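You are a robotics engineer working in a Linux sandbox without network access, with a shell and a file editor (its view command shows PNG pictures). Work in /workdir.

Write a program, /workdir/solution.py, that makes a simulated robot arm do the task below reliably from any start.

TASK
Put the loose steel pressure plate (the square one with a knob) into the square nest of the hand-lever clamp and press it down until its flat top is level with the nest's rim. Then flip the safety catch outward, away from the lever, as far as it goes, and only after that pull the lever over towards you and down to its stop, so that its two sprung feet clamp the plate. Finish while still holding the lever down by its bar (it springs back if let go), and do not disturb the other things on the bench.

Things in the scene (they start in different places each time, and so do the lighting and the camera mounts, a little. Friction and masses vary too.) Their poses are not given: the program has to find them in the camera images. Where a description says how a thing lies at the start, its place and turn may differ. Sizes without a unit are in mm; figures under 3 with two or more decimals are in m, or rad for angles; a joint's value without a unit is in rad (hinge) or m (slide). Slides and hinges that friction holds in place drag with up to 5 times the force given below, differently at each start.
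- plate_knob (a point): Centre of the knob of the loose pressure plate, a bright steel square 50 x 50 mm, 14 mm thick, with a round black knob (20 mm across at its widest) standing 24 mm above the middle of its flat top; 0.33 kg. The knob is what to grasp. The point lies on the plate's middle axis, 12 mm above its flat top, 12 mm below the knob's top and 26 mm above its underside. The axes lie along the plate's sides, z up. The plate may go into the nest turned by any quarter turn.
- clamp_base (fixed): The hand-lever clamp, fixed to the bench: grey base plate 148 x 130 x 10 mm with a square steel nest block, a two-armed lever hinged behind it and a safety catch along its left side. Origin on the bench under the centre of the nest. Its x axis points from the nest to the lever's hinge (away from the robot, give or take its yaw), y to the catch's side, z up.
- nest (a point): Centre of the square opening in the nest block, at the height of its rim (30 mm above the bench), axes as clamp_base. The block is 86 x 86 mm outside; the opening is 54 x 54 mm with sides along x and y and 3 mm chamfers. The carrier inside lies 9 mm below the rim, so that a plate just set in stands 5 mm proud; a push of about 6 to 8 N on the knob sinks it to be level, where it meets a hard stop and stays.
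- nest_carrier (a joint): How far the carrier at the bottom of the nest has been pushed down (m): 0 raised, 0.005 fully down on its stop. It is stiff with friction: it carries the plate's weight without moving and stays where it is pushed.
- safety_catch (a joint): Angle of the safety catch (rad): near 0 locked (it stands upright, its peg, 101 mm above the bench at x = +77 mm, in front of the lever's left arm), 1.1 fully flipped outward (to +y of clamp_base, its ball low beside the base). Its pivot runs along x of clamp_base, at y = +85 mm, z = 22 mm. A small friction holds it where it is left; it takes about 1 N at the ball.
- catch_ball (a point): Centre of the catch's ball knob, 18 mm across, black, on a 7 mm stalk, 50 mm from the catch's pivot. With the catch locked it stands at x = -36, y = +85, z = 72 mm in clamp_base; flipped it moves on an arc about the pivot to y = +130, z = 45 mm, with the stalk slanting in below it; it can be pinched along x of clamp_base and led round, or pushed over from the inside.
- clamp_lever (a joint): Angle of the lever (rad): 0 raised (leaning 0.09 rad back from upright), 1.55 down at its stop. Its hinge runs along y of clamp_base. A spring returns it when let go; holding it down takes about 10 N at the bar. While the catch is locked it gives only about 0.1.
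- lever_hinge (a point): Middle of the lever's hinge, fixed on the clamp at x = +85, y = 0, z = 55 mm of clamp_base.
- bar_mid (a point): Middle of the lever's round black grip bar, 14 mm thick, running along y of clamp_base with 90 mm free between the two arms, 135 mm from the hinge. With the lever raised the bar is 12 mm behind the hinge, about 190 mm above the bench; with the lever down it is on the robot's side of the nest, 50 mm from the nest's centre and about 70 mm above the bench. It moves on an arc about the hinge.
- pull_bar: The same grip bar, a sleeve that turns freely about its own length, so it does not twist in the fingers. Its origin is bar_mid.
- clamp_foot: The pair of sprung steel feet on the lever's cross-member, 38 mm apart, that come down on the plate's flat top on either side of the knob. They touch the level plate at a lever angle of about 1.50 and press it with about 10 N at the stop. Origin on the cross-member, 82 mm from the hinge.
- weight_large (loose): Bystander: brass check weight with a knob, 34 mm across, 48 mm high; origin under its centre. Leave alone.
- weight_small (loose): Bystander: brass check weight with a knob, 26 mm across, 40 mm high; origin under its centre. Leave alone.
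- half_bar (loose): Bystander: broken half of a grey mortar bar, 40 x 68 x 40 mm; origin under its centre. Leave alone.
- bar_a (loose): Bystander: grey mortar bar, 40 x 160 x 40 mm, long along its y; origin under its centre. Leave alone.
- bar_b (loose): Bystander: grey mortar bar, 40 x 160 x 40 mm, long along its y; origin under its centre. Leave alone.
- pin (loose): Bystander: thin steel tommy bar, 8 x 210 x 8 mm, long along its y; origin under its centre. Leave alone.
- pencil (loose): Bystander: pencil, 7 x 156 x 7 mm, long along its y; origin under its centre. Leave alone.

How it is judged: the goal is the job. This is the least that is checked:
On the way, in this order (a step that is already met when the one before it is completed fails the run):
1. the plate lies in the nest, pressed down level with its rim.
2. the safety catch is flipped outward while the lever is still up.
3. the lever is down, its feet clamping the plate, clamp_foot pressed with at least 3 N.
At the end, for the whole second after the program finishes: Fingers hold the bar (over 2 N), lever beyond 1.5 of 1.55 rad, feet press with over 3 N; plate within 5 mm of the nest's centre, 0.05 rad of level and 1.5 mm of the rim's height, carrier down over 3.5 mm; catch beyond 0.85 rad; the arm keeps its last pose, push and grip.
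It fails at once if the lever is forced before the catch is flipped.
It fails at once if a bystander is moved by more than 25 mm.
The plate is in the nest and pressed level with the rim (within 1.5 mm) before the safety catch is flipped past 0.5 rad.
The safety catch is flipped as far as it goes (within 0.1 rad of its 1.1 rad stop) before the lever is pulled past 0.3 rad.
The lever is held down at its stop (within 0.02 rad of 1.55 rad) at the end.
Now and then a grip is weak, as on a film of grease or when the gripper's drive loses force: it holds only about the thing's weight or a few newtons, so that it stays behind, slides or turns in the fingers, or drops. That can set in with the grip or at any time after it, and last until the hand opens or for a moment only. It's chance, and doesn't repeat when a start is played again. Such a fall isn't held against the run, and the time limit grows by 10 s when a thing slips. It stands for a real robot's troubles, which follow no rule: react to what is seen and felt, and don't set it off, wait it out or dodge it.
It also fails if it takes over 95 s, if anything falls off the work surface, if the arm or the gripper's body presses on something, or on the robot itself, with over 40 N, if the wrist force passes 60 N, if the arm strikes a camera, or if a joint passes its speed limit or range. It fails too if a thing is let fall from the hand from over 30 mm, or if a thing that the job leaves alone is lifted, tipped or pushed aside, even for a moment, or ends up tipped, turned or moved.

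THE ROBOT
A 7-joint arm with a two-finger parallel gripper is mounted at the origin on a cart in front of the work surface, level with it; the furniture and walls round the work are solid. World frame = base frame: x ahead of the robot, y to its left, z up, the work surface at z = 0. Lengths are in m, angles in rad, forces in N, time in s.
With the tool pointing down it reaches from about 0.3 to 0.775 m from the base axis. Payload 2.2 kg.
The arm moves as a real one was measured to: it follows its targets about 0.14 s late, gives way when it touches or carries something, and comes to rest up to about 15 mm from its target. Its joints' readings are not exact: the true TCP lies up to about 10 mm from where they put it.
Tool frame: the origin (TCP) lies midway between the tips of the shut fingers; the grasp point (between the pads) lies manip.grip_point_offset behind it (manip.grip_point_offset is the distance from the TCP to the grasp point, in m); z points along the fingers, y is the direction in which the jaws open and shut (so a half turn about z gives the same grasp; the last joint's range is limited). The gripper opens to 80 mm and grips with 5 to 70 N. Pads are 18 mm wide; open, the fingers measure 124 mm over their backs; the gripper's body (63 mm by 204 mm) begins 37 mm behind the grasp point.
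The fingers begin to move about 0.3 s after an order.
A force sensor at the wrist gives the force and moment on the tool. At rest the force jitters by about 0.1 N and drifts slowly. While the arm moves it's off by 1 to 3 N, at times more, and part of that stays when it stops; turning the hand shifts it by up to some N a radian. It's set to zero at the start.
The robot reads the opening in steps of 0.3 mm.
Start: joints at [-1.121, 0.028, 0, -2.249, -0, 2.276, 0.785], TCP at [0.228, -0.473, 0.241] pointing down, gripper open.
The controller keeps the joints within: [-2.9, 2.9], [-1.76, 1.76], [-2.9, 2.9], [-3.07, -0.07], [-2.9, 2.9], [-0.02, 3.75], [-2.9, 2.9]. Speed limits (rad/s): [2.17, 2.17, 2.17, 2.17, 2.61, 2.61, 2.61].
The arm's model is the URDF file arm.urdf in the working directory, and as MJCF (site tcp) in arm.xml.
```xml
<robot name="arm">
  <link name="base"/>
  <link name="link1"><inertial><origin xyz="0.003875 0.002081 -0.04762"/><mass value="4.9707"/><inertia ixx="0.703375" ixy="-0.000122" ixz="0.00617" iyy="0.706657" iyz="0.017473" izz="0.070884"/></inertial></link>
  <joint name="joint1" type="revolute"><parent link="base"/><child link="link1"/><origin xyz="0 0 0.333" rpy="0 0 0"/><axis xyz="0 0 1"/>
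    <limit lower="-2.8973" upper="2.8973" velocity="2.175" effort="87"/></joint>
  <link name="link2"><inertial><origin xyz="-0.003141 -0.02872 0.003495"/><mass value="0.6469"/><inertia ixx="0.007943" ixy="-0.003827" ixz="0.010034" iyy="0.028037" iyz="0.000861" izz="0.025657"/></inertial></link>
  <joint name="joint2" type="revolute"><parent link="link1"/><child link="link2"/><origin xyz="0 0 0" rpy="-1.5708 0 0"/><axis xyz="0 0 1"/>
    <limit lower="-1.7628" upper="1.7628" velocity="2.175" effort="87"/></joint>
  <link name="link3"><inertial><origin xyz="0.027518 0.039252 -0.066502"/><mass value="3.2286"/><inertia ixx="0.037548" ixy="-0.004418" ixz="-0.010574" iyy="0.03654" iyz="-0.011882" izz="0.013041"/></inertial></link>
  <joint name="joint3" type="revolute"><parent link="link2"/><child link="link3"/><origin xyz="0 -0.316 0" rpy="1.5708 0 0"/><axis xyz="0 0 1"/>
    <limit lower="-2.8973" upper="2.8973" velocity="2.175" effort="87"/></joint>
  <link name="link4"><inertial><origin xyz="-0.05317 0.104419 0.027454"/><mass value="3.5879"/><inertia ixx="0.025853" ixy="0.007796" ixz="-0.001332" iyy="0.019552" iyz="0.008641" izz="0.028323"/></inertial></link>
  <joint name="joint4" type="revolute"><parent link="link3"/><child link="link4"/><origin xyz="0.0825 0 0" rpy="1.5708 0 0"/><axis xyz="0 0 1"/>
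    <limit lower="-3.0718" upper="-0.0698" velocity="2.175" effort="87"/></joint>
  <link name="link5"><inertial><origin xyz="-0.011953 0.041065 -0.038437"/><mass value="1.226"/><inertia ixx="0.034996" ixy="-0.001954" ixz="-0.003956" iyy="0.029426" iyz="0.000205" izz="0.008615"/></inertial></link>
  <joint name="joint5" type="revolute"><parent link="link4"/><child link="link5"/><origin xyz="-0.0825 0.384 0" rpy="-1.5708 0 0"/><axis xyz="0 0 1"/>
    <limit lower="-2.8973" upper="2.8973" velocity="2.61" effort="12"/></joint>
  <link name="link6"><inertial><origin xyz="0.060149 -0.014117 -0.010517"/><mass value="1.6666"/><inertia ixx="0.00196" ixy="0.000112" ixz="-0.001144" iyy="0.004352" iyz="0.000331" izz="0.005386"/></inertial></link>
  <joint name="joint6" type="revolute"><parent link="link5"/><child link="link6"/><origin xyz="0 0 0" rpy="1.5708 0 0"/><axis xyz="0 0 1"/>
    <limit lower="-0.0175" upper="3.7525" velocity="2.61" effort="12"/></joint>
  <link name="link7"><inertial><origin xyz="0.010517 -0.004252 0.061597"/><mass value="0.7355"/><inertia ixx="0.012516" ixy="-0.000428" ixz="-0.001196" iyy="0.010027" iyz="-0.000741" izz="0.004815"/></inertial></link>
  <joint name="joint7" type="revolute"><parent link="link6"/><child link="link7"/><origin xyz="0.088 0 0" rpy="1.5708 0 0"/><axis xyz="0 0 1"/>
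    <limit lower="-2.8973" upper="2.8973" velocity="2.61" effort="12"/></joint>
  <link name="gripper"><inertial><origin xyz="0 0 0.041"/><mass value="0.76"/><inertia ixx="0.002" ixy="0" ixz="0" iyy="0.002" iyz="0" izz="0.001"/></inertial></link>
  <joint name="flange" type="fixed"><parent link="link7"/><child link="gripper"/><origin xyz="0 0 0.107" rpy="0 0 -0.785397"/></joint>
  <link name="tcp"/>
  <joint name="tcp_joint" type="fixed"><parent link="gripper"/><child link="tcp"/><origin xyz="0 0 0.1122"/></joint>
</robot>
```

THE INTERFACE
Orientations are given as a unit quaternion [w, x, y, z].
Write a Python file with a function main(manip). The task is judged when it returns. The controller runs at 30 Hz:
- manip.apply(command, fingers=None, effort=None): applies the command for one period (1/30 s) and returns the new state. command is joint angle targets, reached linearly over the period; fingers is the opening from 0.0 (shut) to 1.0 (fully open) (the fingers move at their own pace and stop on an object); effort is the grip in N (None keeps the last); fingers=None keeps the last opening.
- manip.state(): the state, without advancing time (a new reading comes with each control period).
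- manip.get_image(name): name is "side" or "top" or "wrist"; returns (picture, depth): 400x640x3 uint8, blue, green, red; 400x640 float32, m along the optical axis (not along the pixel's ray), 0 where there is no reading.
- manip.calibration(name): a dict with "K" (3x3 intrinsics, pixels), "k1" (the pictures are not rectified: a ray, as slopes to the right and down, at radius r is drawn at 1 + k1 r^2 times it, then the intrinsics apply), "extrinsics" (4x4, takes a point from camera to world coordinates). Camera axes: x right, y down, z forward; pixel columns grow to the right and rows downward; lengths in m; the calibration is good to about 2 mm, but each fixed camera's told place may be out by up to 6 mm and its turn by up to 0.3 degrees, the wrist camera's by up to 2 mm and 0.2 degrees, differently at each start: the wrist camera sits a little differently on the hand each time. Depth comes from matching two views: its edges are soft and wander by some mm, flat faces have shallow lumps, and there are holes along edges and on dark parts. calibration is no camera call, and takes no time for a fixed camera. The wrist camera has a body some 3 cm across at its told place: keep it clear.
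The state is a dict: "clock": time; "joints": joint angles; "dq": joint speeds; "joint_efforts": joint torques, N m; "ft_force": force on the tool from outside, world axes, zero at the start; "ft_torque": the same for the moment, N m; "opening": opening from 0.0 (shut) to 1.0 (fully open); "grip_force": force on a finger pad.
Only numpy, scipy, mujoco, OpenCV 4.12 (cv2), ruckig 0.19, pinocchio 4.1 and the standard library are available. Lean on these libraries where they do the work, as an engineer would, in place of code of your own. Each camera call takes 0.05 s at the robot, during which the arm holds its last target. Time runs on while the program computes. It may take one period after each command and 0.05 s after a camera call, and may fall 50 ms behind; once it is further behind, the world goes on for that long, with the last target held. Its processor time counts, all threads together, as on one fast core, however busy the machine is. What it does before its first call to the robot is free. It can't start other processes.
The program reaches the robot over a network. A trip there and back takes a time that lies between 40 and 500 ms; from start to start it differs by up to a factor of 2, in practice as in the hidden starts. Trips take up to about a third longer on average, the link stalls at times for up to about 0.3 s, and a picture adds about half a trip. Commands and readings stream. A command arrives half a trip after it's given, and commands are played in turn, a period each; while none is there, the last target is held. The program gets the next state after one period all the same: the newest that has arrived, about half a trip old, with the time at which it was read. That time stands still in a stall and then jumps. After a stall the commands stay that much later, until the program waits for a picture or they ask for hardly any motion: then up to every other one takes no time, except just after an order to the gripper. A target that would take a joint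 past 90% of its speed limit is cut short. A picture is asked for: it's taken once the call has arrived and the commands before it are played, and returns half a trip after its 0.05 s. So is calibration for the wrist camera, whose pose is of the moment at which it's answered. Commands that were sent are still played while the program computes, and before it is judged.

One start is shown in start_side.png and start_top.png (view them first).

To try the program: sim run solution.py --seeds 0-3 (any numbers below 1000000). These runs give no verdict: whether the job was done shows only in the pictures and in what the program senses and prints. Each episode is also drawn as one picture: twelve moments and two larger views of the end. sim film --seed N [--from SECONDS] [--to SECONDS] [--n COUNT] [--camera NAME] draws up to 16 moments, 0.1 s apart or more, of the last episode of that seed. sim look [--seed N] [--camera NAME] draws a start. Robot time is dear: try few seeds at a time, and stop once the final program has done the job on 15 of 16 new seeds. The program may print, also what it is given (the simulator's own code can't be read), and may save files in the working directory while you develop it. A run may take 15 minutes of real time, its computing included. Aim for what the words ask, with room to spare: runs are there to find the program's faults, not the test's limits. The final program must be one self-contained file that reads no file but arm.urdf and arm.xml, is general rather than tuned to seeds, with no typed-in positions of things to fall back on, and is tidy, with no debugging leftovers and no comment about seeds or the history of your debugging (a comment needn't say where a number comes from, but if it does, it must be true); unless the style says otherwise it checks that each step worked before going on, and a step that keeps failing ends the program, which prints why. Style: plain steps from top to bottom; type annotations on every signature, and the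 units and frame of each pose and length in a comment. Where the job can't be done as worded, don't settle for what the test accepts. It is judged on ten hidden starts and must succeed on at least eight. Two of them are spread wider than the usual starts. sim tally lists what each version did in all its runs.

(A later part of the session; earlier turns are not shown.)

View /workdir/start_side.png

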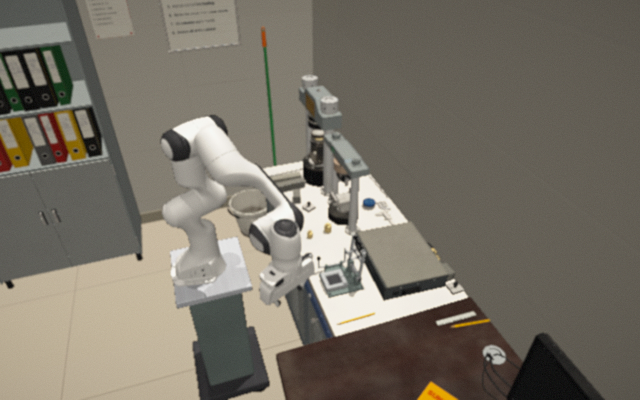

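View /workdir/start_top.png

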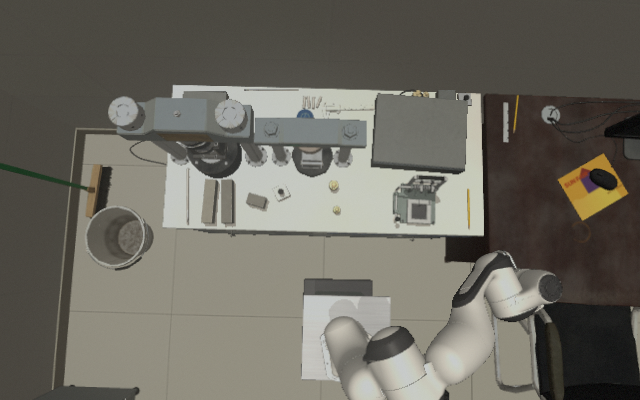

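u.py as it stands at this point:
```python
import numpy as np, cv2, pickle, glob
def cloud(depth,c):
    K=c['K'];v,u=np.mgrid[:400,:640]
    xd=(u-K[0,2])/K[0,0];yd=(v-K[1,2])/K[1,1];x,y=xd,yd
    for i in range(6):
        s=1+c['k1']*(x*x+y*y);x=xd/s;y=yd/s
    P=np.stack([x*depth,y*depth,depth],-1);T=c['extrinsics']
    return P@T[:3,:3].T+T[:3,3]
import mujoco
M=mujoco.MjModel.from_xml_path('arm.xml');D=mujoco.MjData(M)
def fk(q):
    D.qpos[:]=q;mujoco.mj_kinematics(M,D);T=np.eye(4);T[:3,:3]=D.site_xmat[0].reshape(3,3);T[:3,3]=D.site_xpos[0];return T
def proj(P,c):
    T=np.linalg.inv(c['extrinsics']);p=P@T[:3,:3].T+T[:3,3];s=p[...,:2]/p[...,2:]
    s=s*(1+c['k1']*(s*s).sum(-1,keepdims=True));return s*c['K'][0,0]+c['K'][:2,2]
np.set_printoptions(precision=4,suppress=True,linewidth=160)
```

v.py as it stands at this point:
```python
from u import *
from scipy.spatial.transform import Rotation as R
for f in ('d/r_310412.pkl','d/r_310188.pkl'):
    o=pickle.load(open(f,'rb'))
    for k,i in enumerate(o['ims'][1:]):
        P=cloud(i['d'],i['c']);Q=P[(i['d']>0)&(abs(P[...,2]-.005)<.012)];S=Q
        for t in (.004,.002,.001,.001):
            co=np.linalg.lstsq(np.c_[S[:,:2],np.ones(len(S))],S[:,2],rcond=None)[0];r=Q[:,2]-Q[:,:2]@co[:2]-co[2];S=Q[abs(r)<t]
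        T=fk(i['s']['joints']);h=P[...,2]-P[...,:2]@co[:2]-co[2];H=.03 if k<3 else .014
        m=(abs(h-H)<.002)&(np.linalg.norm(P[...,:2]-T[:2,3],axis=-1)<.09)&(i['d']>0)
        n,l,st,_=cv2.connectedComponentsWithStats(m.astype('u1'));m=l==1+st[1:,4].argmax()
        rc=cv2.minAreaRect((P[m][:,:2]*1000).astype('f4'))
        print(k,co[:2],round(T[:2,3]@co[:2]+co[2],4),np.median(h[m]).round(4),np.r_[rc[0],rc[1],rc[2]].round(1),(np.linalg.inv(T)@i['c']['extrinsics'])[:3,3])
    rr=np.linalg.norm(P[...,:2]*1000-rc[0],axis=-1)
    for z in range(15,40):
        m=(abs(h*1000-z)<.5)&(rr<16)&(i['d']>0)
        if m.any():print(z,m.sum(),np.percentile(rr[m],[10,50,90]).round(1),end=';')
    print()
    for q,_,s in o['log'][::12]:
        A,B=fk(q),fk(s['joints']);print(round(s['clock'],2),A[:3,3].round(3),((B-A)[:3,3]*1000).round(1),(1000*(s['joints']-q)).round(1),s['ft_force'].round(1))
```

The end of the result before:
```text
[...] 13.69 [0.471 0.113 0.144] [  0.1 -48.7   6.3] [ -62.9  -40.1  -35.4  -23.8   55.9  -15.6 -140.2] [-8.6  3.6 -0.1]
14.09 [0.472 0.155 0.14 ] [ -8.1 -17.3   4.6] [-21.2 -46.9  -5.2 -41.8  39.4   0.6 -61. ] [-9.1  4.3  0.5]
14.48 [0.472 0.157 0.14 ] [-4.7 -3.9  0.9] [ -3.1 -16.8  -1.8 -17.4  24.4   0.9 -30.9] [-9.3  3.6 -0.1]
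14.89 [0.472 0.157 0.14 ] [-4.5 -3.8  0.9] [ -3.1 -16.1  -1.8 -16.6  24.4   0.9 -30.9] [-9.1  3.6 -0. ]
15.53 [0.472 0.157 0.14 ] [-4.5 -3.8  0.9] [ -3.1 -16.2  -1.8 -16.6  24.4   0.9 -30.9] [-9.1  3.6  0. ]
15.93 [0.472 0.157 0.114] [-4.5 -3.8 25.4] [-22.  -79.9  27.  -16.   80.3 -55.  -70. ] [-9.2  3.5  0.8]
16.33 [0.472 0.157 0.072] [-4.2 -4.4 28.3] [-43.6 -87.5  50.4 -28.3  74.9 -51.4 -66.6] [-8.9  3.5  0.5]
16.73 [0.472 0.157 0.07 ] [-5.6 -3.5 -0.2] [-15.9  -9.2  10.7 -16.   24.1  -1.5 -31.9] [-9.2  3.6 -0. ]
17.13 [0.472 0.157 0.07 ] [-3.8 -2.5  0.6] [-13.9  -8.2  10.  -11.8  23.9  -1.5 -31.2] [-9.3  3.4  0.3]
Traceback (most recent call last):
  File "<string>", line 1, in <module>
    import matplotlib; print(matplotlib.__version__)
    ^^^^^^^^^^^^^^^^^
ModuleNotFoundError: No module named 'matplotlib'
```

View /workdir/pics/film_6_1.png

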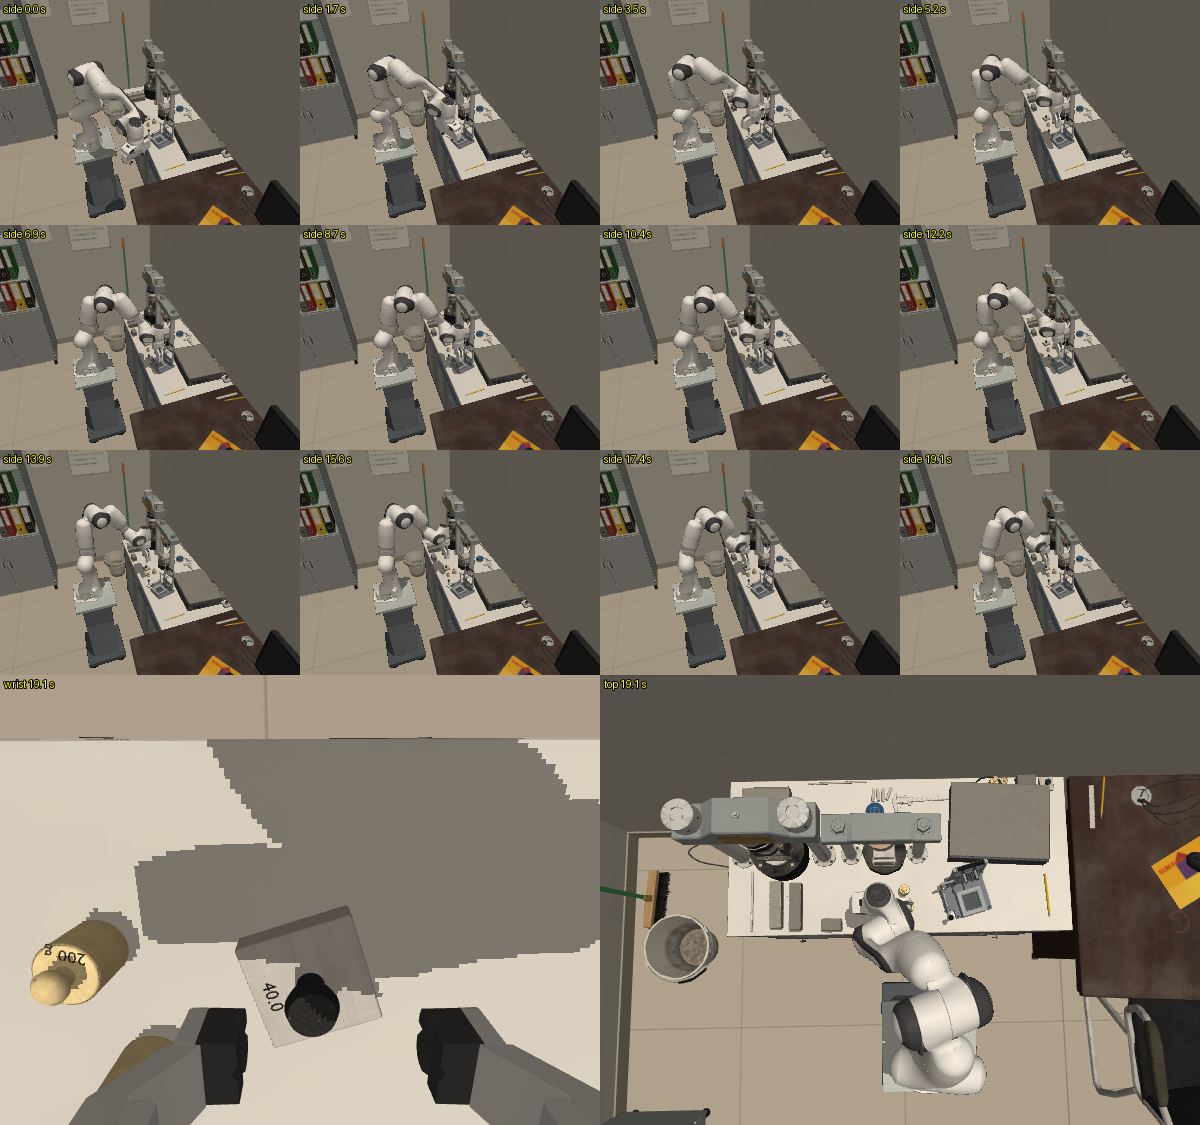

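```bash
cd /workdir; cat > solution.py <<'E'
"""Seat the pressure plate in the clamp, flip the safety catch and hold the lever down.

Units are m, rad, N and s throughout. A pose is a 4x4 matrix. The frames are:
  world  the robot's base, as the joint readings give it
  tool   origin at the TCP, z along the fingers, y along the jaws, x towards the wrist camera
  clamp  origin on the bench under the nest, x to the hinge, y to the catch, z up
  plate  origin in the middle of its underside, x and y along its sides, z up
"""
from __future__ import annotations

from collections import deque
from dataclasses import dataclass
from typing import Any, Callable

import cv2
import mujoco
import numpy as np
from scipy.interpolate import PchipInterpolator
from scipy.optimize import least_squares
from scipy.spatial.transform import Rotation

Array = np.ndarray

# Robot
PERIOD = 1 / 30                 # s
FULL_OPENING = 0.080            # m between the pads
BODY_HALF = (0.032, 0.102)      # m, half size of the gripper's body along tool x and y
JOINT_MARGIN = 0.12             # rad kept from the joint limits
JOINT_SPEED = 1.0               # rad/s, mean over a move
FAST, SLOW = 0.20, 0.06         # m/s of the TCP, mean over a move
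BUMP_FORCE = 35.0               # N of change in the wrist force that stops a move
TRIES = 4

# Plate (m, plate frame)
PLATE_SIDE = 0.050
PLATE_TOP = 0.014
KNOB_TOP = 0.038
KNOB_WIDTH = 0.020
KNOB_GRIP = 0.020               # height of the TCP that puts the pads on the knob's head

# Clamp (m, clamp frame)
BLOCK_SIDE = 0.086
OPENING_SIDE = 0.054
RIM = 0.030
CARRIER = 0.021                 # height of the raised carrier
CARRY = 0.100                   # height of the plate's underside that clears the catch's ball

# Heading of tool x at the nest (rad, clamp frame). The camera is on the side away from the
# lever's feet, and the skew keeps the gripper's body between the catch's ball and its peg.
NEST_HEADING = np.pi - 0.22


class StepFailed(Exception):
    """A step did not have the effect that it should have."""


# ---------------------------------------------------------------- geometry

def pose(position: Any, yaw: float = 0.0, pitch: float = 0.0) -> Array:
    """Pose at a position (m), turned about its parent's z and then its parent's y (rad)."""
    result = np.eye(4)
    result[:3, :3] = Rotation.from_euler("zy", [yaw, pitch]).as_matrix()
    result[:3, 3] = position
    return result


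def hand_pose(position: Any, heading: float, lean: float = 0.0) -> Array:
    """Tool pose (m, rad) pointing down, its wrist leaning towards its parent's -x."""
    return pose(position, heading, -lean) @ np.diag([1.0, -1.0, -1.0, 1.0])


def transform(frame: Array, points: Any) -> Array:
    """Take points (m) from a frame to its parent."""
    return np.asarray(points) @ frame[:3, :3].T + frame[:3, 3]


def local(frame: Array, points: Any) -> Array:
    """Take points (m) from a frame's parent to the frame."""
    return (np.asarray(points) - frame[:3, 3]) @ frame[:3, :3]


def yaw_of(frame: Array) -> float:
    """Heading (rad) of a frame's x axis in its parent."""
    return float(np.arctan2(frame[1, 0], frame[0, 0]))


def nearest_quarter_turn(square: Array, yaw: float) -> Array:
    """The one of a square's four poses whose heading is nearest to yaw (rad, same frame)."""
    return square @ pose([0, 0, 0], np.round((yaw - yaw_of(square)) / (np.pi / 2)) * np.pi / 2)


def grid(xs: Array, ys: Array, z: float) -> Array:
    """Level grid of points (m), x along the rows and y along the columns."""
    x, y = np.meshgrid(xs, ys, indexing="ij")
    return np.stack([x, y, np.full_like(x, z)], axis=-1)


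@dataclass(frozen=True)
class Handle:
    """A round handle that swings about a hinge (m and rad, clamp frame)."""
    name: str
    pivot: Array    # on the hinge, abreast of the handle
    axis: Array     # unit vector about which the angle grows
    spoke: Array    # from the pivot to the handle at angle 0
    stop: float     # angle at the stop
    width: float    # thickness of the handle
    lean: float     # lean of the hand that holds it

    def centre(self, angle: float) -> Array:
        """Middle of the handle (m, clamp frame) at an angle (rad)."""
        return self.pivot + Rotation.from_rotvec(angle * self.axis).apply(self.spoke)

    def tangent(self, angle: float) -> Array:
        """Unit direction of travel (clamp frame) at an angle (rad)."""
        return np.cross(self.axis, self.centre(angle) - self.pivot) / np.linalg.norm(self.spoke)

    def angle(self, point: Array) -> float:
        """Angle (rad) that brings the handle nearest to a point (m, clamp frame)."""
        arm = point - self.pivot
        return float(np.arctan2(np.cross(self.spoke, arm) @ self.axis, self.spoke @ arm))


CATCH = Handle("the catch's ball", pivot=np.array([-0.036, 0.085, 0.022]),
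               axis=np.array([-1.0, 0.0, 0.0]), spoke=np.array([0.0, 0.0, 0.050]),
               stop=1.1, width=0.018, lean=0.12)
LEVER = Handle("the lever's bar", pivot=np.array([0.085, 0.0, 0.055]),
               axis=np.array([0.0, -1.0, 0.0]),
               spoke=0.135 * np.array([np.sin(0.09), 0.0, np.cos(0.09)]),
               stop=1.55, width=0.014, lean=0.40)


# ---------------------------------------------------------------- seeing

class View:
    """One picture with its depth and calibration."""

    def __init__(self, picture: Array, depth: Array, calibration: dict[str, Any]) -> None:
        self.grey = cv2.cvtColor(picture, cv2.COLOR_BGR2GRAY).astype(np.float32)
        self.camera = np.asarray(calibration["extrinsics"])  # pose (m, world)
        self.intrinsics = np.asarray(calibration["K"])
        self.k1 = calibration["k1"]
        rows, columns = 2 * np.array(np.nonzero(depth[::2, ::2]))
        self.pixels = np.column_stack([columns, rows]).astype(np.float32)
        slopes = cv2.undistortPoints(self.pixels[:, None], self.intrinsics,
                                     np.array([self.k1, 0, 0, 0]))[:, 0]
        rays = np.column_stack([slopes, np.ones(len(slopes))])
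        self.points = transform(self.camera, rays * depth[rows, columns, None])  # m, world

    def project(self, points: Array) -> Array:
        """Pixels (column, row) at which points (m, world) are drawn."""
        seen = local(self.camera, points)
        slopes = np.clip(seen[..., :2] / seen[..., 2:], -1.5, 1.5)
        slopes *= 1 + self.k1 * (slopes ** 2).sum(axis=-1, keepdims=True)
        return (slopes * np.diag(self.intrinsics)[:2] + self.intrinsics[:2, 2]).astype(np.float32)

    def plan(self, area: Array) -> Array:
        """The picture's brightness on a grid of points (m, world)."""
        return cv2.remap(self.grey, self.project(area), None, cv2.INTER_LINEAR)


CELL = 0.003  # m, pitch of the plan views
# What the arm can reach ahead of it, at about the height of the rim and the knob (m, world).
REACH = grid(np.arange(0.25, 0.75, CELL), np.arange(-0.65, 0.65, CELL), RIM)


def match(plan: Array, template: Array) -> Array:
    """Normalised correlation of a square template centred on each cell of a plan."""
    scores = cv2.matchTemplate(plan, template.astype(np.float32), cv2.TM_CCOEFF_NORMED)
    return np.pad(scores, len(template) // 2)


def spot_clamp(view: View) -> Array:
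    """Rough clamp pose (m, world): a dark opening in a light rim near the base's corner."""
    plan = view.plan(REACH)
    span = np.arange(-22, 23) * CELL
    best_score, best = 0.0, np.eye(4)
    for yaw in np.linspace(-0.9, 0.9, 25):
        x, y, _ = np.moveaxis(local(pose([0, 0, 0], yaw), grid(span, span, 0.0)), -1, 0)
        side = 2 * np.maximum(abs(x), abs(y))
        on_base = (x > -0.050) & (y > -0.053)  # m, clamp frame
        scores = match(plan, np.select([side < OPENING_SIDE, side < BLOCK_SIDE, on_base],
                                       [0.35, 0.75, 0.55], 1.0))
        cell = np.unravel_index(scores.argmax(), scores.shape)
        if scores[cell] > best_score:
            best_score, best = scores[cell], pose(REACH[cell] * [1, 1, 0], yaw)
    if best_score < 0.55:
        raise StepFailed("the clamp is not to be seen")
    return best


def spot_knobs(view: View) -> list[Array]:
    """Places (m, world) of low, knob-sized black spots on a light ground, likeliest first."""
    plan = view.plan(REACH)
    span = np.arange(-7, 8) * CELL
    ground = np.linalg.norm(grid(span, span, 0.0), axis=-1) > KNOB_WIDTH / 2
    shape = match(plan, cv2.GaussianBlur(ground.astype(np.float32), (0, 0), 0.8))
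    darkness = 1 - cv2.blur(plan, (3, 3)) / (cv2.blur(plan, (15, 15)) + 1)
    scores = np.where(shape > 0.5, shape * darkness, 0)
    peaks = (scores > 0.15) & (scores == cv2.dilate(scores, np.ones((11, 11))))
    spots = []
    for place in REACH[peaks][np.argsort(-scores[peaks])][:8]:
        on_spot = view.points[np.linalg.norm(view.pixels - view.project(place), axis=1) < 8]
        if len(on_spot) > 5 and -0.03 < np.median(on_spot[:, 2]) < 0.09:
            spots.append(np.median(on_spot, axis=0))
    return spots


def fit_plane(points: Array) -> Array:
    """Pose (m, the points' frame) on the plane that most of the points lie in, z upward."""
    if len(points) < 40:
        raise StepFailed("too little of a flat face is to be seen")
    corners = points[np.random.default_rng(0).integers(len(points), size=(3, 60))]
    normals = np.cross(corners[1] - corners[0], corners[2] - corners[0])
    gaps = abs(points @ normals.T - (corners[0] * normals).sum(axis=1))
    near = gaps < 0.001 * np.linalg.norm(normals, axis=1)
    inliers = points[near[:, near.sum(axis=0).argmax()]]
    for _ in range(3):
        middle = inliers.mean(axis=0)
        normal = np.linalg.eigh(np.cov(inliers.T))[1][:, 0]
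        inliers = points[abs((points - middle) @ normal) < 0.001]
    plane = pose(middle)
    upward = normal * np.copysign(1.0, normal[2])
    plane[:3, :3] = Rotation.align_vectors([upward], [[0, 0, 1]])[0].as_matrix()
    return plane


def fit_square(view: View, plane: Array, side: float) -> Array:
    """Pose (m, world) of a square face of a given side (m) near the origin of a plane (world)."""
    points = local(plane, view.points)
    flat = (abs(points[:, 2]) < 0.002) & (np.linalg.norm(points, axis=1) < 1.3 * side)
    columns, rows = (view.pixels[flat] // 2).astype(int).T
    mask = np.zeros_like(view.grey[::2, ::2], np.uint8)
    mask[rows, columns] = 1
    labels = cv2.connectedComponents(cv2.medianBlur(mask, 3))[1][rows, columns]
    if not labels.any():
        raise StepFailed("no flat face is to be seen")
    face = points[flat][labels == np.bincount(labels[labels > 0]).argmax()]
    centre, _, degrees = cv2.minAreaRect(face[:, :2].astype(np.float32))
    # The edges are ragged, so the turn is refined on a box that leaves the outermost points out.
    boxes = [pose([*centre, 0], np.radians(degrees) + turn) for turn in np.linspace(-0.06, 0.06, 25)]
    bounds = np.array([np.percentile(local(box, face)[:, :2], [1, 99], axis=0) for box in boxes])
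    best = (bounds[:, 1] - bounds[:, 0]).sum(axis=1).argmin()
    square, (low, high) = plane @ boxes[best], bounds[best]
    size = high - low
    if abs(size.max() - side) > 0.006 or size.min() < 0.45 * side:
        raise StepFailed(f"a face measures {np.round(size, 3)} m, not {side} m square")
    # Where the fingers hide the far edge, the centre is measured from the near one.
    camera = local(square, view.camera[:3, 3])[:2]
    from_near_edge = np.where(camera > 0, high - size.max() / 2, low + size.max() / 2)
    return square @ pose([*np.where(size < side - 0.004, from_near_edge, (low + high) / 2), 0])


def rim_plane(view: View, clamp: Array) -> Array:
    """Pose (m, world) on the plane of the nest's rim, given the clamp's pose (world)."""
    points = local(clamp, view.points)
    side = 2 * abs(points[:, :2]).max(axis=1)
    ring = (side > OPENING_SIDE + 0.008) & (side < BLOCK_SIDE) & (abs(points[:, 2] - RIM) < 0.005)
    return fit_plane(view.points[ring])


def measure_clamp(view: View, rough: Array) -> Array:
    """Clamp pose (m, world) from a wrist picture of the nest and its rough pose (world)."""
    points = local(rough, view.points)
    bench = fit_plane(view.points[(abs(points[:, 2]) < 0.02) & (np.linalg.norm(points, axis=1) > 0.09)][::8])
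    on_bench = bench @ pose(local(bench, rough[:3, 3]) * [1, 1, 0], yaw_of(rough))
    block = fit_square(view, on_bench @ pose([0, 0, RIM]), BLOCK_SIDE)
    return nearest_quarter_turn(block, yaw_of(rough)) @ pose([0, 0, -RIM])


def measure_plate(view: View, knob: Array) -> Array:
    """Plate pose (m, world) from a wrist picture and the rough top of its knob (m, world)."""
    offset = view.points - knob
    under_knob = (np.linalg.norm(offset, axis=1) < 0.033) & (offset[:, 2] < -0.014)
    top = fit_square(view, fit_plane(view.points[under_knob]), PLATE_SIDE)
    return top @ pose([0, 0, -PLATE_TOP])


def measure_proudness(view: View, clamp: Array) -> float:
    """Height (m) over the rim of the highest corner of the plate in the clamp (pose, world)."""
    points = local(clamp, view.points)
    inside = (abs(points[:, :2]).max(axis=1) < 0.022) & (abs(points[:, 2] - RIM - 0.006) < 0.011)
    rim, top = rim_plane(view, clamp), fit_plane(view.points[inside])
    edges = np.array([-0.5, 0.5]) * PLATE_SIDE
    corners = transform(clamp, grid(edges, edges, RIM))
    return float((local(rim, corners) - local(top, corners))[..., 2].max())


def fit_round(points: Array, camera: Array, handle: Handle) -> Array:
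    """Centre (m) of a handle's sphere or circle from points seen by a camera (same frame)."""
    if len(points) < 15:
        raise StepFailed(f"{handle.name} is not to be seen")

    def gaps(centre: Array) -> Array:
        return np.linalg.norm(points - centre, axis=1) - handle.width / 2

    front = np.median(points, axis=0)
    guess = front + 0.4 * handle.width * (front - camera) / np.linalg.norm(front - camera)
    return least_squares(gaps, guess, loss="cauchy", f_scale=0.0007, x_scale=0.001).x


def measure_ball(view: View, clamp: Array) -> Array:
    """Centre of the catch's ball (m, clamp frame), wherever on its arc it is."""
    points = local(clamp, view.points)
    x, y, z = (points - CATCH.pivot).T
    off_arc = np.hypot(x, np.hypot(y, z) - np.linalg.norm(CATCH.spoke))
    on_ball = (off_arc < 0.014) & (y > -0.018) & (z > 0.012)
    return fit_round(points[on_ball], local(clamp, view.camera[:3, 3]), CATCH)


def measure_bar(view: View, clamp: Array) -> Array:
    """Middle of the lever's bar (m, clamp frame), from its part between fingers and left arm."""
    points = local(clamp, view.points)
    x, y, z = (points - LEVER.pivot).T
    off_arc = abs(np.hypot(x, z) - np.linalg.norm(LEVER.spoke))
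    on_bar = (off_arc < 0.014) & (abs(y - 0.028) < 0.011) & (x < 0.035) & (z > 0)
    centre = fit_round(points[on_bar][:, ::2], local(clamp, view.camera[:3, 3])[::2], LEVER)
    return np.array([centre[0], 0.0, centre[1]])


# ---------------------------------------------------------------- moving

class Arm:
    """The arm, with a trim on its joint targets that makes up for friction and load."""

    def __init__(self, manip: Any) -> None:
        self.model = mujoco.MjModel.from_xml_path("arm.xml")
        self.data = mujoco.MjData(self.model)
        self.low, self.high = self.model.jnt_range.T       # rad
        self.manip = manip
        self.state = manip.state()
        self.wanted = np.array(self.state["joints"])       # rad
        self.trim = np.zeros(7)                            # rad
        self.recent = deque([self.wanted] * 13, maxlen=13)  # rad, oldest first
        self.held_width = 0.0                              # m, 0 with an empty hand

    def forward(self, joints: Array) -> Array:
        """Tool pose (m, world) at joint angles (rad)."""
        self.data.qpos[:] = joints
        mujoco.mj_kinematics(self.model, self.data)
        tool = np.eye(4)
        tool[:3, :3] = self.data.site("tcp").xmat.reshape(3, 3)
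        tool[:3, 3] = self.data.site("tcp").xpos
        return tool

    def miss(self, joints: Array, goal: Array) -> Array:
        """Shift (m) and turn (rad), world axes, from the tool at these joints to a goal pose."""
        tool = self.forward(joints)
        turn = Rotation.from_matrix(goal[:3, :3] @ tool[:3, :3].T).as_rotvec()
        return np.concatenate([goal[:3, 3] - tool[:3, 3], turn])

    def inverse(self, goal: Array, start: Array) -> Array:
        """Joints (rad) for a tool pose (m, world); the elbow swings out only to avoid a limit."""
        def residuals(joints: Array) -> Array:
            return np.append(self.miss(joints, goal) * [1, 1, 1, 0.3, 0.3, 0.3], 0.002 * joints[2])

        low, high = self.low + JOINT_MARGIN, self.high - JOINT_MARGIN
        joints = least_squares(residuals, np.clip(start, low, high), bounds=(low, high), max_nfev=40).x
        if np.linalg.norm(residuals(joints)[:6]) > 0.002:
            raise StepFailed(f"the arm cannot reach {np.round(goal[:3, 3], 3)}")
        return joints

    def nudge(self, joints: Array, goal: Array) -> Array:
        """Joints (rad) moved by one Newton step towards a tool pose (m, world) close by."""
        miss = self.miss(joints, goal)
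        jacobian = np.zeros((6, 7))
        mujoco.mj_comPos(self.model, self.data)
        mujoco.mj_jacSite(self.model, self.data, jacobian[:3], jacobian[3:], self.model.site("tcp").id)
        return joints + np.linalg.lstsq(jacobian, miss, rcond=1e-3)[0]

    def tool(self) -> Array:
        """Tool pose (m, world) as last read."""
        return self.forward(self.state["joints"])

    def force(self) -> Array:
        """Force on the tool (N, world axes) as last read, with the sensor's offset in it."""
        return np.array(self.state["ft_force"])

    def look(self, camera: str = "wrist") -> View:
        """Take a picture."""
        picture, depth = self.manip.get_image(camera)
        return View(picture, depth, self.manip.calibration(camera))

    def tick(self, joints: Array, free: bool) -> None:
        """Ask for joint angles (rad) for one period. The trim learns only while moving freely."""
        self.wanted = joints
        self.recent.append(joints)
        if free:
            # The readings lag by an uncertain time: compare with the nearest of the older targets.
            errors = np.array(self.recent)[:8] - self.state["joints"]
            error = errors[np.linalg.norm(errors, axis=1).argmin()]
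            self.trim = np.clip(self.trim + 2.5 * PERIOD * np.clip(error, -0.03, 0.03), -0.06, 0.06)
        self.state = self.manip.apply(np.clip(joints + self.trim, self.low + 0.04, self.high - 0.04))
        if self.state["opening"] * FULL_OPENING < 0.4 * self.held_width:
            self.held_width = 0.0
            raise StepFailed("it slipped out of the fingers")

    def wait(self, seconds: float) -> None:
        """Keep the targets as they are."""
        for _ in range(round(seconds / PERIOD)):
            self.tick(self.wanted, free=False)

    def settle(self, tolerance: float = 0.001) -> None:
        """Wait, for 1.5 s at most, until the TCP rests within a tolerance (m) of its goal."""
        goal = self.forward(self.wanted)
        for _ in range(45):
            self.tick(self.wanted, free=True)
            miss = self.miss(self.state["joints"], goal) * [1, 1, 1, 0.04, 0.04, 0.04]
            if np.linalg.norm(miss) < tolerance and abs(self.state["dq"]).max() < 0.02:
                return

    def move(self, *goals: Array, speed: float = FAST, free: bool = True) -> None:
        """Move smoothly through tool poses (m, world) at a mean speed (m/s)."""
        joints, places, times = [self.wanted], [self.forward(self.wanted)[:3, 3]], [0.0]
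        for goal in goals:
            joints.append(self.inverse(goal, joints[-1]))
            places.append(goal[:3, 3])
            times.append(times[-1] + max(np.linalg.norm(places[-1] - places[-2]) / speed,
                                         abs(joints[-1] - joints[-2]).max() / JOINT_SPEED, 0.01))
        path = PchipInterpolator(times, np.hstack([joints, places]))
        force_before = self.force()
        phases = np.linspace(0, np.pi, round((times[-1] + 0.3) / PERIOD))[1:]
        for point in path(times[-1] * (1 - np.cos(phases)) / 2):
            goal = self.forward(point[:7])
            goal[:3, 3] = point[7:]
            self.tick(self.nudge(point[:7], goal), free)
            if np.linalg.norm(self.force() - force_before) > BUMP_FORCE:
                self.relax()
                raise StepFailed("the hand ran into something")

    def push(self, direction: Array, force: float, zero: Array, limit: Array) -> bool:
        """Build up a force (N) along a unit direction (world), giving way to the sides.

        zero is the force reading (N, world) without contact. Returns False if the TCP
        passes the limit point (m, world) or the force is not reached.
        """
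        goal = self.forward(self.wanted)
        steady = 0
        for _ in range(150):
            clock = self.state["clock"]
            self.tick(self.nudge(self.wanted, goal), free=False)
            if self.state["clock"] == clock:  # the link has stalled
                continue
            if (self.tool()[:3, 3] - limit) @ direction > 0:
                return False
            lacking = force * direction + self.force() - zero
            steady = steady + 1 if lacking @ direction < 0.1 * force else 0
            if steady == 4:
                return True
            velocity = 0.002 * lacking  # m/s, world
            goal[:3, 3] += PERIOD * velocity / max(1.0, np.linalg.norm(velocity) / 0.03)
        return False

    def relax(self) -> None:
        """Stop pushing, by bringing the targets to where the arm is."""
        start, self.trim = self.wanted + self.trim, np.zeros(7)
        for joints in np.linspace(start, self.state["joints"], 12):
            self.tick(joints, free=False)

    def open(self, width: float = 0.046) -> None:
        """Order the fingers to a width (m)."""
        self.held_width = 0.0
        self.state = self.manip.apply(self.wanted + self.trim, fingers=width / FULL_OPENING)

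    def grip(self, width: float, effort: float) -> None:
        """Shut the fingers with an effort (N) on a thing of a known width (m)."""
        self.state = self.manip.apply(self.wanted + self.trim, fingers=0.0, effort=effort)
        self.wait(0.5)
        for _ in range(12):
            self.wait(0.1)
            if self.state["grip_force"] > 0.7 * effort:
                break
        self.wait(0.2)
        gap, squeeze = self.state["opening"] * FULL_OPENING, self.state["grip_force"]
        if abs(gap - width) > 0.004 or squeeze < 0.4 * effort:
            raise StepFailed(f"poor grip: {gap * 1000:.0f} mm wide with {squeeze:.0f} N")
        self.held_width = width

    def let_go(self, distance: float) -> None:
        """Stop pushing, open the fingers and draw them straight back by a distance (m)."""
        self.held_width = 0.0
        self.relax()
        self.open()
        self.wait(0.6)
        self.move(self.forward(self.wanted) @ pose([0, 0, -distance]))


# ---------------------------------------------------------------- the plate

def survey(arm: Arm) -> tuple[Array, Array, Array]:
    """From above: the rough clamp pose, the rough knob and points on tall things (m, world)."""
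    view = arm.look("top")
    clamp = spot_clamp(view)
    knobs = [spot for spot in spot_knobs(view) if np.linalg.norm(local(clamp, spot)[:2]) > 0.13]
    if not knobs:
        raise StepFailed("the plate's knob is not to be seen")
    return clamp, knobs[0], view.points[(view.points[:, 2] > 0.07) & (view.points[:, 2] < 0.25)]


def locate_clamp(arm: Arm, rough: Array) -> Array:
    """Look at the nest from close by and return the clamp's pose (m, world)."""
    arm.open(FULL_OPENING)
    route = [rough @ hand_pose([-0.01, 0, 0.14], NEST_HEADING)]
    if np.linalg.norm(arm.tool()[:3, 3] - route[0][:3, 3]) > 0.1:
        # The hand turns round above the lever's height, the way that the last joint allows.
        route[:0] = [rough @ hand_pose([-0.13, -0.08, 0.23], 0.6),
                     rough @ hand_pose([-0.05, -0.02, 0.20], NEST_HEADING - 0.6)]
    arm.move(*route)
    arm.settle(0.005)
    return measure_clamp(arm.look(), rough)


def beside_clamp(clamp: Array, place: Array, height: float) -> Array:
    """Tool pose (m, world) between the nest and a place (m, world) that is clear of the lever."""
    x, y, _ = local(clamp, place)
    share = 0.14 / max(abs(y), 0.20)
    return clamp @ hand_pose([min(share * x, 0.025), share * y, height], NEST_HEADING)


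def locate_plate(arm: Arm, clamp: Array, near: Array) -> Array:
    """Look for the plate round a place (m, world) and return its pose (m, world)."""
    arm.open()
    over_clamp = np.linalg.norm(local(clamp, near)[:2]) < 0.2
    heading = yaw_of(clamp) + NEST_HEADING if over_clamp else np.pi
    for height in (0.18, 0.27):  # m, world; the gripper's body is then higher than the lever
        above = hand_pose([near[0], near[1], height], heading)
        here = arm.forward(arm.wanted)
        arm.move(pose([0, 0, height - here[2, 3]]) @ here, above, speed=1.3 * FAST)
        arm.settle(0.005)
        view = arm.look()
        for knob in spot_knobs(view):
            try:
                plate = measure_plate(view, knob)
            except StepFailed:
                continue
            if np.linalg.norm(local(plate, knob) - [0, 0, KNOB_TOP]) < 0.014:
                return plate
    raise StepFailed("the plate is not to be seen with its knob up")


def choose_grasp(plate: Array, tall: Array) -> Array:
    """Tool pose (m, world) on the knob, at the quarter turn that is clearest of tall points."""
    best_score, best = -np.inf, None
    for quarter in range(4):
        grasp = plate @ hand_pose([0, 0, KNOB_GRIP], NEST_HEADING + quarter * np.pi / 2)
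        turn = yaw_of(grasp) % (2 * np.pi) - np.pi  # rad from having the camera nearest the robot
        outside = np.maximum(abs(local(grasp, tall)[:, :2]) - BODY_HALF, 0)
        score = np.linalg.norm(outside, axis=1).min(initial=0.03) - 0.01 * abs(turn + 0.1)
        if -1.4 < turn < 0.9 and score > best_score:
            best_score, best = score, grasp
    if best is None or plate[2, 2] < np.cos(0.8):
        raise StepFailed("the plate lies too steeply to be grasped")
    return best


def plate_in_hand(arm: Arm) -> Array:
    """Tool pose (m, plate frame) as the wrist camera sees it."""
    view = arm.look()
    arm.wait(PERIOD)
    tool = arm.tool()
    plate = measure_plate(view, transform(tool, [0, 0, KNOB_GRIP - KNOB_TOP]))
    return np.linalg.inv(nearest_quarter_turn(plate, yaw_of(tool) - NEST_HEADING)) @ tool


def set_plate_in_nest(arm: Arm, clamp: Array, last_seen: Array, tall: Array) -> None:
    """Fetch the plate and set it on the carrier. last_seen (m, world) follows the plate."""
    plate = locate_plate(arm, clamp, last_seen)
    last_seen[:] = plate[:3, 3]
    grasp = choose_grasp(plate, tall)
    arm.move(grasp @ pose([0, 0, -0.035]))
    arm.move(grasp, speed=SLOW)
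    arm.settle()
    try:
        arm.grip(KNOB_WIDTH, 60.0)
        lifted = pose([0, 0, CARRY - local(clamp, plate[:3, 3])[2]]) @ grasp
        beside = beside_clamp(clamp, plate[:3, 3], CARRY + KNOB_GRIP)
        planned = hand_pose([0, 0, KNOB_GRIP], NEST_HEADING)  # tool pose, plate frame
        over_nest = clamp @ pose([0, 0, CARRY]) @ planned
        hover = clamp @ pose([0, 0, RIM + 0.012])             # plate pose, world
        arm.move(lifted)
        arm.move(beside, over_nest)
        arm.move(hover @ planned, speed=1.5 * SLOW)
        arm.settle(0.002)

        held = plate_in_hand(arm)
        if Rotation.from_matrix(held[:3, :3] @ planned[:3, :3].T).magnitude() > 0.13:
            arm.move(over_nest)
            arm.move(beside, lifted)
            arm.move(pose([0, 0, planned[2, 3] - held[2, 3]]) @ grasp, speed=1.5 * SLOW)
            raise StepFailed("the plate turned in the fingers and was put back")
        arm.move(hover @ held, clamp @ pose([0, 0, RIM + 0.004]) @ held, speed=SLOW / 3)
        arm.settle()
        zero = arm.force()
        seated = clamp @ pose([0, 0, CARRIER]) @ held
        arm.move(seated, speed=SLOW / 3)
        arm.push(-clamp[:3, 2], 8.0, zero, transform(seated, [0, 0, 0.004]))
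        if local(seated, arm.tool()[:3, 3])[2] < -0.003:
            raise StepFailed("the plate caught on the rim")
    except StepFailed:
        last_seen[:] = arm.tool()[:3, 3]
        arm.held_width = 0.0
        arm.wait(0.4)
        arm.let_go(0.04)
        raise
    last_seen[:] = clamp[:3, 3]
    press_plate(arm, clamp, zero)


def press_plate(arm: Arm, clamp: Array, zero: Array) -> None:
    """Press the held plate, harder each time, until it is seen level; then let it go.

    zero is the force reading (N, world) from before the plate touched the nest.
    """
    try:
        for force in (20.0, 35.0, 50.0):
            arm.push(-clamp[:3, 2], force, zero, transform(clamp, [0, 0, RIM - 0.008]))
            if measure_proudness(arm.look(), clamp) < 0.0007:
                break
    finally:
        arm.let_go(0.08)
    arm.settle(0.005)
    proud = measure_proudness(arm.look(), clamp)
    if proud > 0.001:
        raise StepFailed(f"the plate stands {proud * 1000:.1f} mm proud of the rim")
    print(f"The plate is {proud * 1000:.1f} mm above the rim.")


# ---------------------------------------------------------------- the catch and the lever

def on_handle(arm: Arm, clamp: Array, handle: Handle, centre: Array) -> Array:
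    """Tool pose (m, world) that pinches a handle at its centre (m, clamp frame) along clamp x."""
    return clamp @ hand_pose(centre, np.pi / 2, handle.lean) @ pose([0, 0, arm.manip.grip_point_offset])


def swing(arm: Arm, clamp: Array, handle: Handle, start: float, end: float) -> None:
    """Lead the held handle along its arc between two angles (rad), without turning the hand."""
    here = arm.forward(arm.wanted)
    arc = [pose(clamp[:3, :3] @ (handle.centre(angle) - handle.centre(start))) @ here
           for angle in np.linspace(start, end, 11)[1:]]
    arm.move(*arc, speed=SLOW, free=False)


def flip_catch(arm: Arm, clamp: Array) -> None:
    """Pinch the catch's ball, lead it outward and press it on its stop."""
    arm.move(on_handle(arm, clamp, CATCH, CATCH.centre(0.0) + [-0.005, 0.01, 0.06]))
    arm.settle(0.005)
    ball = measure_ball(arm.look(), clamp)
    grasp = on_handle(arm, clamp, CATCH, ball)
    try:
        arm.move(grasp @ pose([0, 0, -0.025]), grasp, speed=SLOW)
        arm.settle(0.0015)
        zero = arm.force()
        arm.grip(CATCH.width, 30.0)
        swing(arm, clamp, CATCH, CATCH.angle(ball), CATCH.stop)
        outward = clamp[:3, :3] @ CATCH.tangent(CATCH.stop)
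        arm.push(outward, 11.0, zero, arm.forward(arm.wanted)[:3, 3] + 0.008 * outward)
    finally:
        arm.let_go(0.05)
    arm.settle(0.005)
    angle = CATCH.angle(measure_ball(arm.look(), clamp))
    if angle < CATCH.stop - 0.07:
        raise StepFailed(f"the catch is only at {angle:.2f} rad")
    print(f"The catch is at {angle:.2f} rad.")


def pull_lever(arm: Arm, clamp: Array) -> None:
    """Grip the lever's bar, pull it over and keep it pressed on its stop."""
    above = on_handle(arm, clamp, LEVER, LEVER.centre(0.0)) @ pose([0, 0, -0.045])
    route = [above]
    if arm.tool()[2, 3] < above[2, 3] - 0.02:
        x, y, _ = local(clamp, arm.tool()[:3, 3])
        route.insert(0, clamp @ hand_pose([min(x, -0.02), 0.8 * y, 0.20], np.pi / 2, LEVER.lean))
    arm.move(*route)
    arm.settle(0.005)
    bar = measure_bar(arm.look(), clamp)
    try:
        arm.move(on_handle(arm, clamp, LEVER, bar), speed=SLOW)
        arm.settle(0.0015)
        zero = arm.force()
        arm.grip(LEVER.width, 70.0)
        swing(arm, clamp, LEVER, LEVER.angle(bar), LEVER.stop)
        down = clamp[:3, :3] @ LEVER.tangent(LEVER.stop)
        pressed = arm.push(down, 22.0, zero, arm.forward(arm.wanted)[:3, 3] + 0.010 * down)
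        angle = LEVER.angle(measure_bar(arm.look(), clamp))
        arm.wait(0.2)
        force = (zero - arm.force()) @ down
        if not pressed or force < 15.0 or angle < LEVER.stop - 0.04 or arm.state["grip_force"] < 20.0:
            raise StepFailed(f"the lever is at {angle:.2f} rad, held with {force:.0f} N")
    except StepFailed:
        return_lever(arm, clamp)
        raise
    print(f"The lever is at {angle:.2f} rad, held with {force:.0f} N.")


def return_lever(arm: Arm, clamp: Array) -> None:
    """Lead the lever back up if it is still in the fingers, and let it go."""
    try:
        if arm.held_width:
            arm.relax()
            arm.wait(0.3)
            swing(arm, clamp, LEVER, LEVER.angle(measure_bar(arm.look(), clamp)), 0.0)
        arm.wait(0.3)
    finally:
        arm.let_go(0.06)


# ---------------------------------------------------------------- the job

def attempt(step: Callable[..., Any], arm: Arm, *arguments: Array) -> Any:
    """Run a step until it works, TRIES times at most."""
    name = step.__name__.replace("_", " ")
    for _ in range(TRIES):
        try:
            return step(arm, *arguments)
        except StepFailed as reason:
            print(f"{arm.state['clock']:.1f} s, {name}: {reason}.")
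    raise StepFailed(f"'{name}' failed {TRIES} times")


def main(manip: Any) -> None:
    """Do the job. Poses and points are in m, in the world frame."""
    cv2.setNumThreads(1)
    arm = Arm(manip)
    try:
        rough_clamp, knob, tall = attempt(survey, arm)
        clamp = attempt(locate_clamp, arm, rough_clamp)
        attempt(set_plate_in_nest, arm, clamp, knob, tall)
        attempt(flip_catch, arm, clamp)
        attempt(pull_lever, arm, clamp)
    except StepFailed as reason:
        print(f"Giving up: {reason}.")
E
cat > v.py <<'E'
from u import *
from solution import *
import time
for f in sorted(glob.glob('d/p_*')):
    o=pickle.load(open(f,'rb'));(im,d),c=o['top'];t=time.process_time();v=View(im,d,c);C=spot_clamp(v);print(C[:2,3],spot_knobs(v),time.process_time()-t)
for f in ('d/r_310412.pkl','d/r_310188.pkl'):
    o=pickle.load(open(f,'rb'));V=[View(i['im'],i['d'],i['c']) for i in o['ims']];C=spot_clamp(V[0])
    for v in V[1:4]:
        t=time.process_time();c=measure_clamp(v,C);print(c[:3,3],c[:3,2],yaw_of(c),measure_ball(v,c),time.process_time()-t)
    p=local(c,V[1].points);m=(abs(p[:,1]-.019)<.01)&(abs(p[:,2]-.14)<.02);print('foot',np.percentile(p[m],[2,50,98],axis=0))
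    for v in V[4:]:
        t=time.process_time();k=spot_knobs(v);p=measure_plate(v,k[0]);print(k,p[:3,3],p[:3,2],yaw_of(p),time.process_time()-t)
class Mn:
    grip_point_offset=.0088
    def __init__(s):s.q=np.array([-1.121,.028,0,-2.249,0,2.276,.785]);s.t=0;s.v=0;s.tilt=0
    def state(s):return dict(joints=s.q,dq=s.q*0,opening=1,ft_force=np.zeros(3),clock=s.t)
    def apply(s,q,**k):s.v=max(s.v,abs(q-s.q).max()*30);s.q=q;s.t+=1/30;s.tilt=max(s.tilt,np.arccos(-fk(q)[2,2]));return s.state()
for y,yaw in((-.3,-.5),(-.2,0),(-.15,.5),(-.3,.35),(-.35,.55)):
    m=Mn();a=Arm(m);t=time.process_time()
    try:locate_clamp(a,pose([.46,y,0],yaw))
    except Exception as e:print(y,yaw,e,a.wanted,m.t,m.v,m.tilt,time.process_time()-t)
E
python v.py
```

```text
[ 0.481 -0.248] [array([0.5221, 0.2049, 0.0195]), array([ 0.4687, -0.1567,  0.0127]), array([ 0.6325, -0.0861,  0.0123]), array([ 0.5943, -0.3504,  0.0504]), array([ 0.6168, -0.3953,  0.0591]), array([0.439 , 0.0275, 0.0121])] 0.14292536
[ 0.484 -0.149] [array([ 0.4747,  0.1551, -0.0026]), array([ 0.4252, -0.0751, -0.0042]), array([ 0.6262, -0.0817,  0.0085]), array([ 0.6074, -0.3919,  0.0229]), array([ 0.6145, -0.2198,  0.0604])] 0.13620038999999995
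[ 0.454 -0.305] [array([0.4685, 0.3498, 0.0152]), array([ 0.4478, -0.2138,  0.0196]), array([ 0.5659, -0.4221,  0.0351]), array([ 0.597 , -0.336 ,  0.0479]), array([ 0.6303, -0.084 ,  0.0199]), array([ 0.6138, -0.4028,  0.0332]), array([0.4164, 0.4869, 0.0228]), array([0.4155, 0.4189, 0.0101])] 0.18742266600000002
[ 0.472 -0.212] [array([0.4955, 0.1517, 0.0033]), array([ 0.4317, -0.1273, -0.003 ]), array([ 0.625 , -0.0935,  0.0262]), array([ 0.6143, -0.4117,  0.037 ]), array([0.5471, 0.5037, 0.0168])] 0.19210397300000004
[ 0.4589 -0.3059  0.0074] [-0.0101  0.0143  0.9998] -0.2765466548771534 [-0.0346  0.0866  0.0715] 0.04863774199999993
[ 0.459  -0.305   0.0066] [-0.0112  0.0131  0.9999] -0.277745298588111 [-0.0351  0.0865  0.0717] 0.044183885999999895
[ 0.4591 -0.3049  0.0066] [-0.0116  0.013   0.9998] -0.28055527377144945 [-0.0354  0.0864  0.0717] 0.02696812400000015
foot [[0.0536 0.0134 0.1224]
 [0.0578 0.0177 0.1416]
 [0.0782 0.0237 0.1459]]
[array([0.4669, 0.3532, 0.0437]), array([0.4154, 0.4227, 0.0262])] [0.4689 0.3547 0.0071] [-0.0204 -0.0062  0.9998] 1.0487606515043288 0.026154785999999763
[array([0.4629, 0.3542, 0.0429]), array([0.4545, 0.3177, 0.0826])] [0.4681 0.355  0.0068] [-0.0201 -0.0048  0.9998] 1.0291799627464062 0.02786776099999999
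[ 0.492  -0.1608  0.0057] [-0.0148  0.009   0.9998] 0.2802274192590015 [-0.0349  0.0908  0.0717] 0.03387217600000003
[ 0.4919 -0.1601  0.0052] [-0.0153  0.0077  0.9999] 0.27113028292077407 [-0.0362  0.0902  0.0718] 0.041682640000000326
[ 0.4917 -0.1601  0.0053] [-0.0157  0.0076  0.9998] 0.28667520257217965 [-0.0346  0.0908  0.0718] 0.039078545999999825
foot [[0.0534 0.013  0.1245]
 [0.0561 0.0179 0.1423]
 [0.0766 0.0213 0.1459]]
[array([0.4817, 0.1478, 0.0421]), array([0.4661, 0.0664, 0.0197]), array([0.5229, 0.0838, 0.0145])] [0.4854 0.1492 0.0056] [-0.0289 -0.0058  0.9996] 0.3435630057084655 0.04124916199999973
[array([0.4819, 0.1506, 0.0421]), array([0.4601, 0.1242, 0.0828]), array([0.4597, 0.179 , 0.086 ]), array([0.4659, 0.0665, 0.0237])] [0.4843 0.1495 0.0053] [-0.022  -0.0034  0.9998] 0.3070899222431052 0.04866706799999987
-0.3 -0.5 'Mn' object has no attribute 'get_image' [-0.5793  0.2461  0.     -2.2604 -0.      2.5065 -2.2155] 3.8666666666666627 1.441859922465356 0.010619499207257342 0.08653934100000038
-0.2 0 'Mn' object has no attribute 'get_image' [-0.4182  0.1363  0.     -2.4241 -0.      2.5604 -2.5544] 4.166666666666662 1.4549515195937968 0.008787618033424269 0.058579590999999986
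-0.15 0.5 'Mn' object has no attribute 'get_image' [-1.3061  0.1773  0.9507 -2.4697 -0.2635  2.5574 -2.7777] 4.56666666666666 1.7788890585338635 0.05573992843825027 0.06326419700000008
-0.3 0.35 'Mn' object has no attribute 'get_image' [-1.4171  0.3779  0.8202 -2.2287 -0.4346  2.4457 -2.7774] 4.699999999999993 1.8229493521524964 0.053067084572499895 0.06837809499999992
-0.35 0.55 'Mn' object has no attribute 'get_image' [-1.7649  0.7637  1.1749 -2.0663 -0.898   2.1872 -2.7773] 4.633333333333327 1.8616958712036014 0.10812872712159588 0.0835819240000002
```

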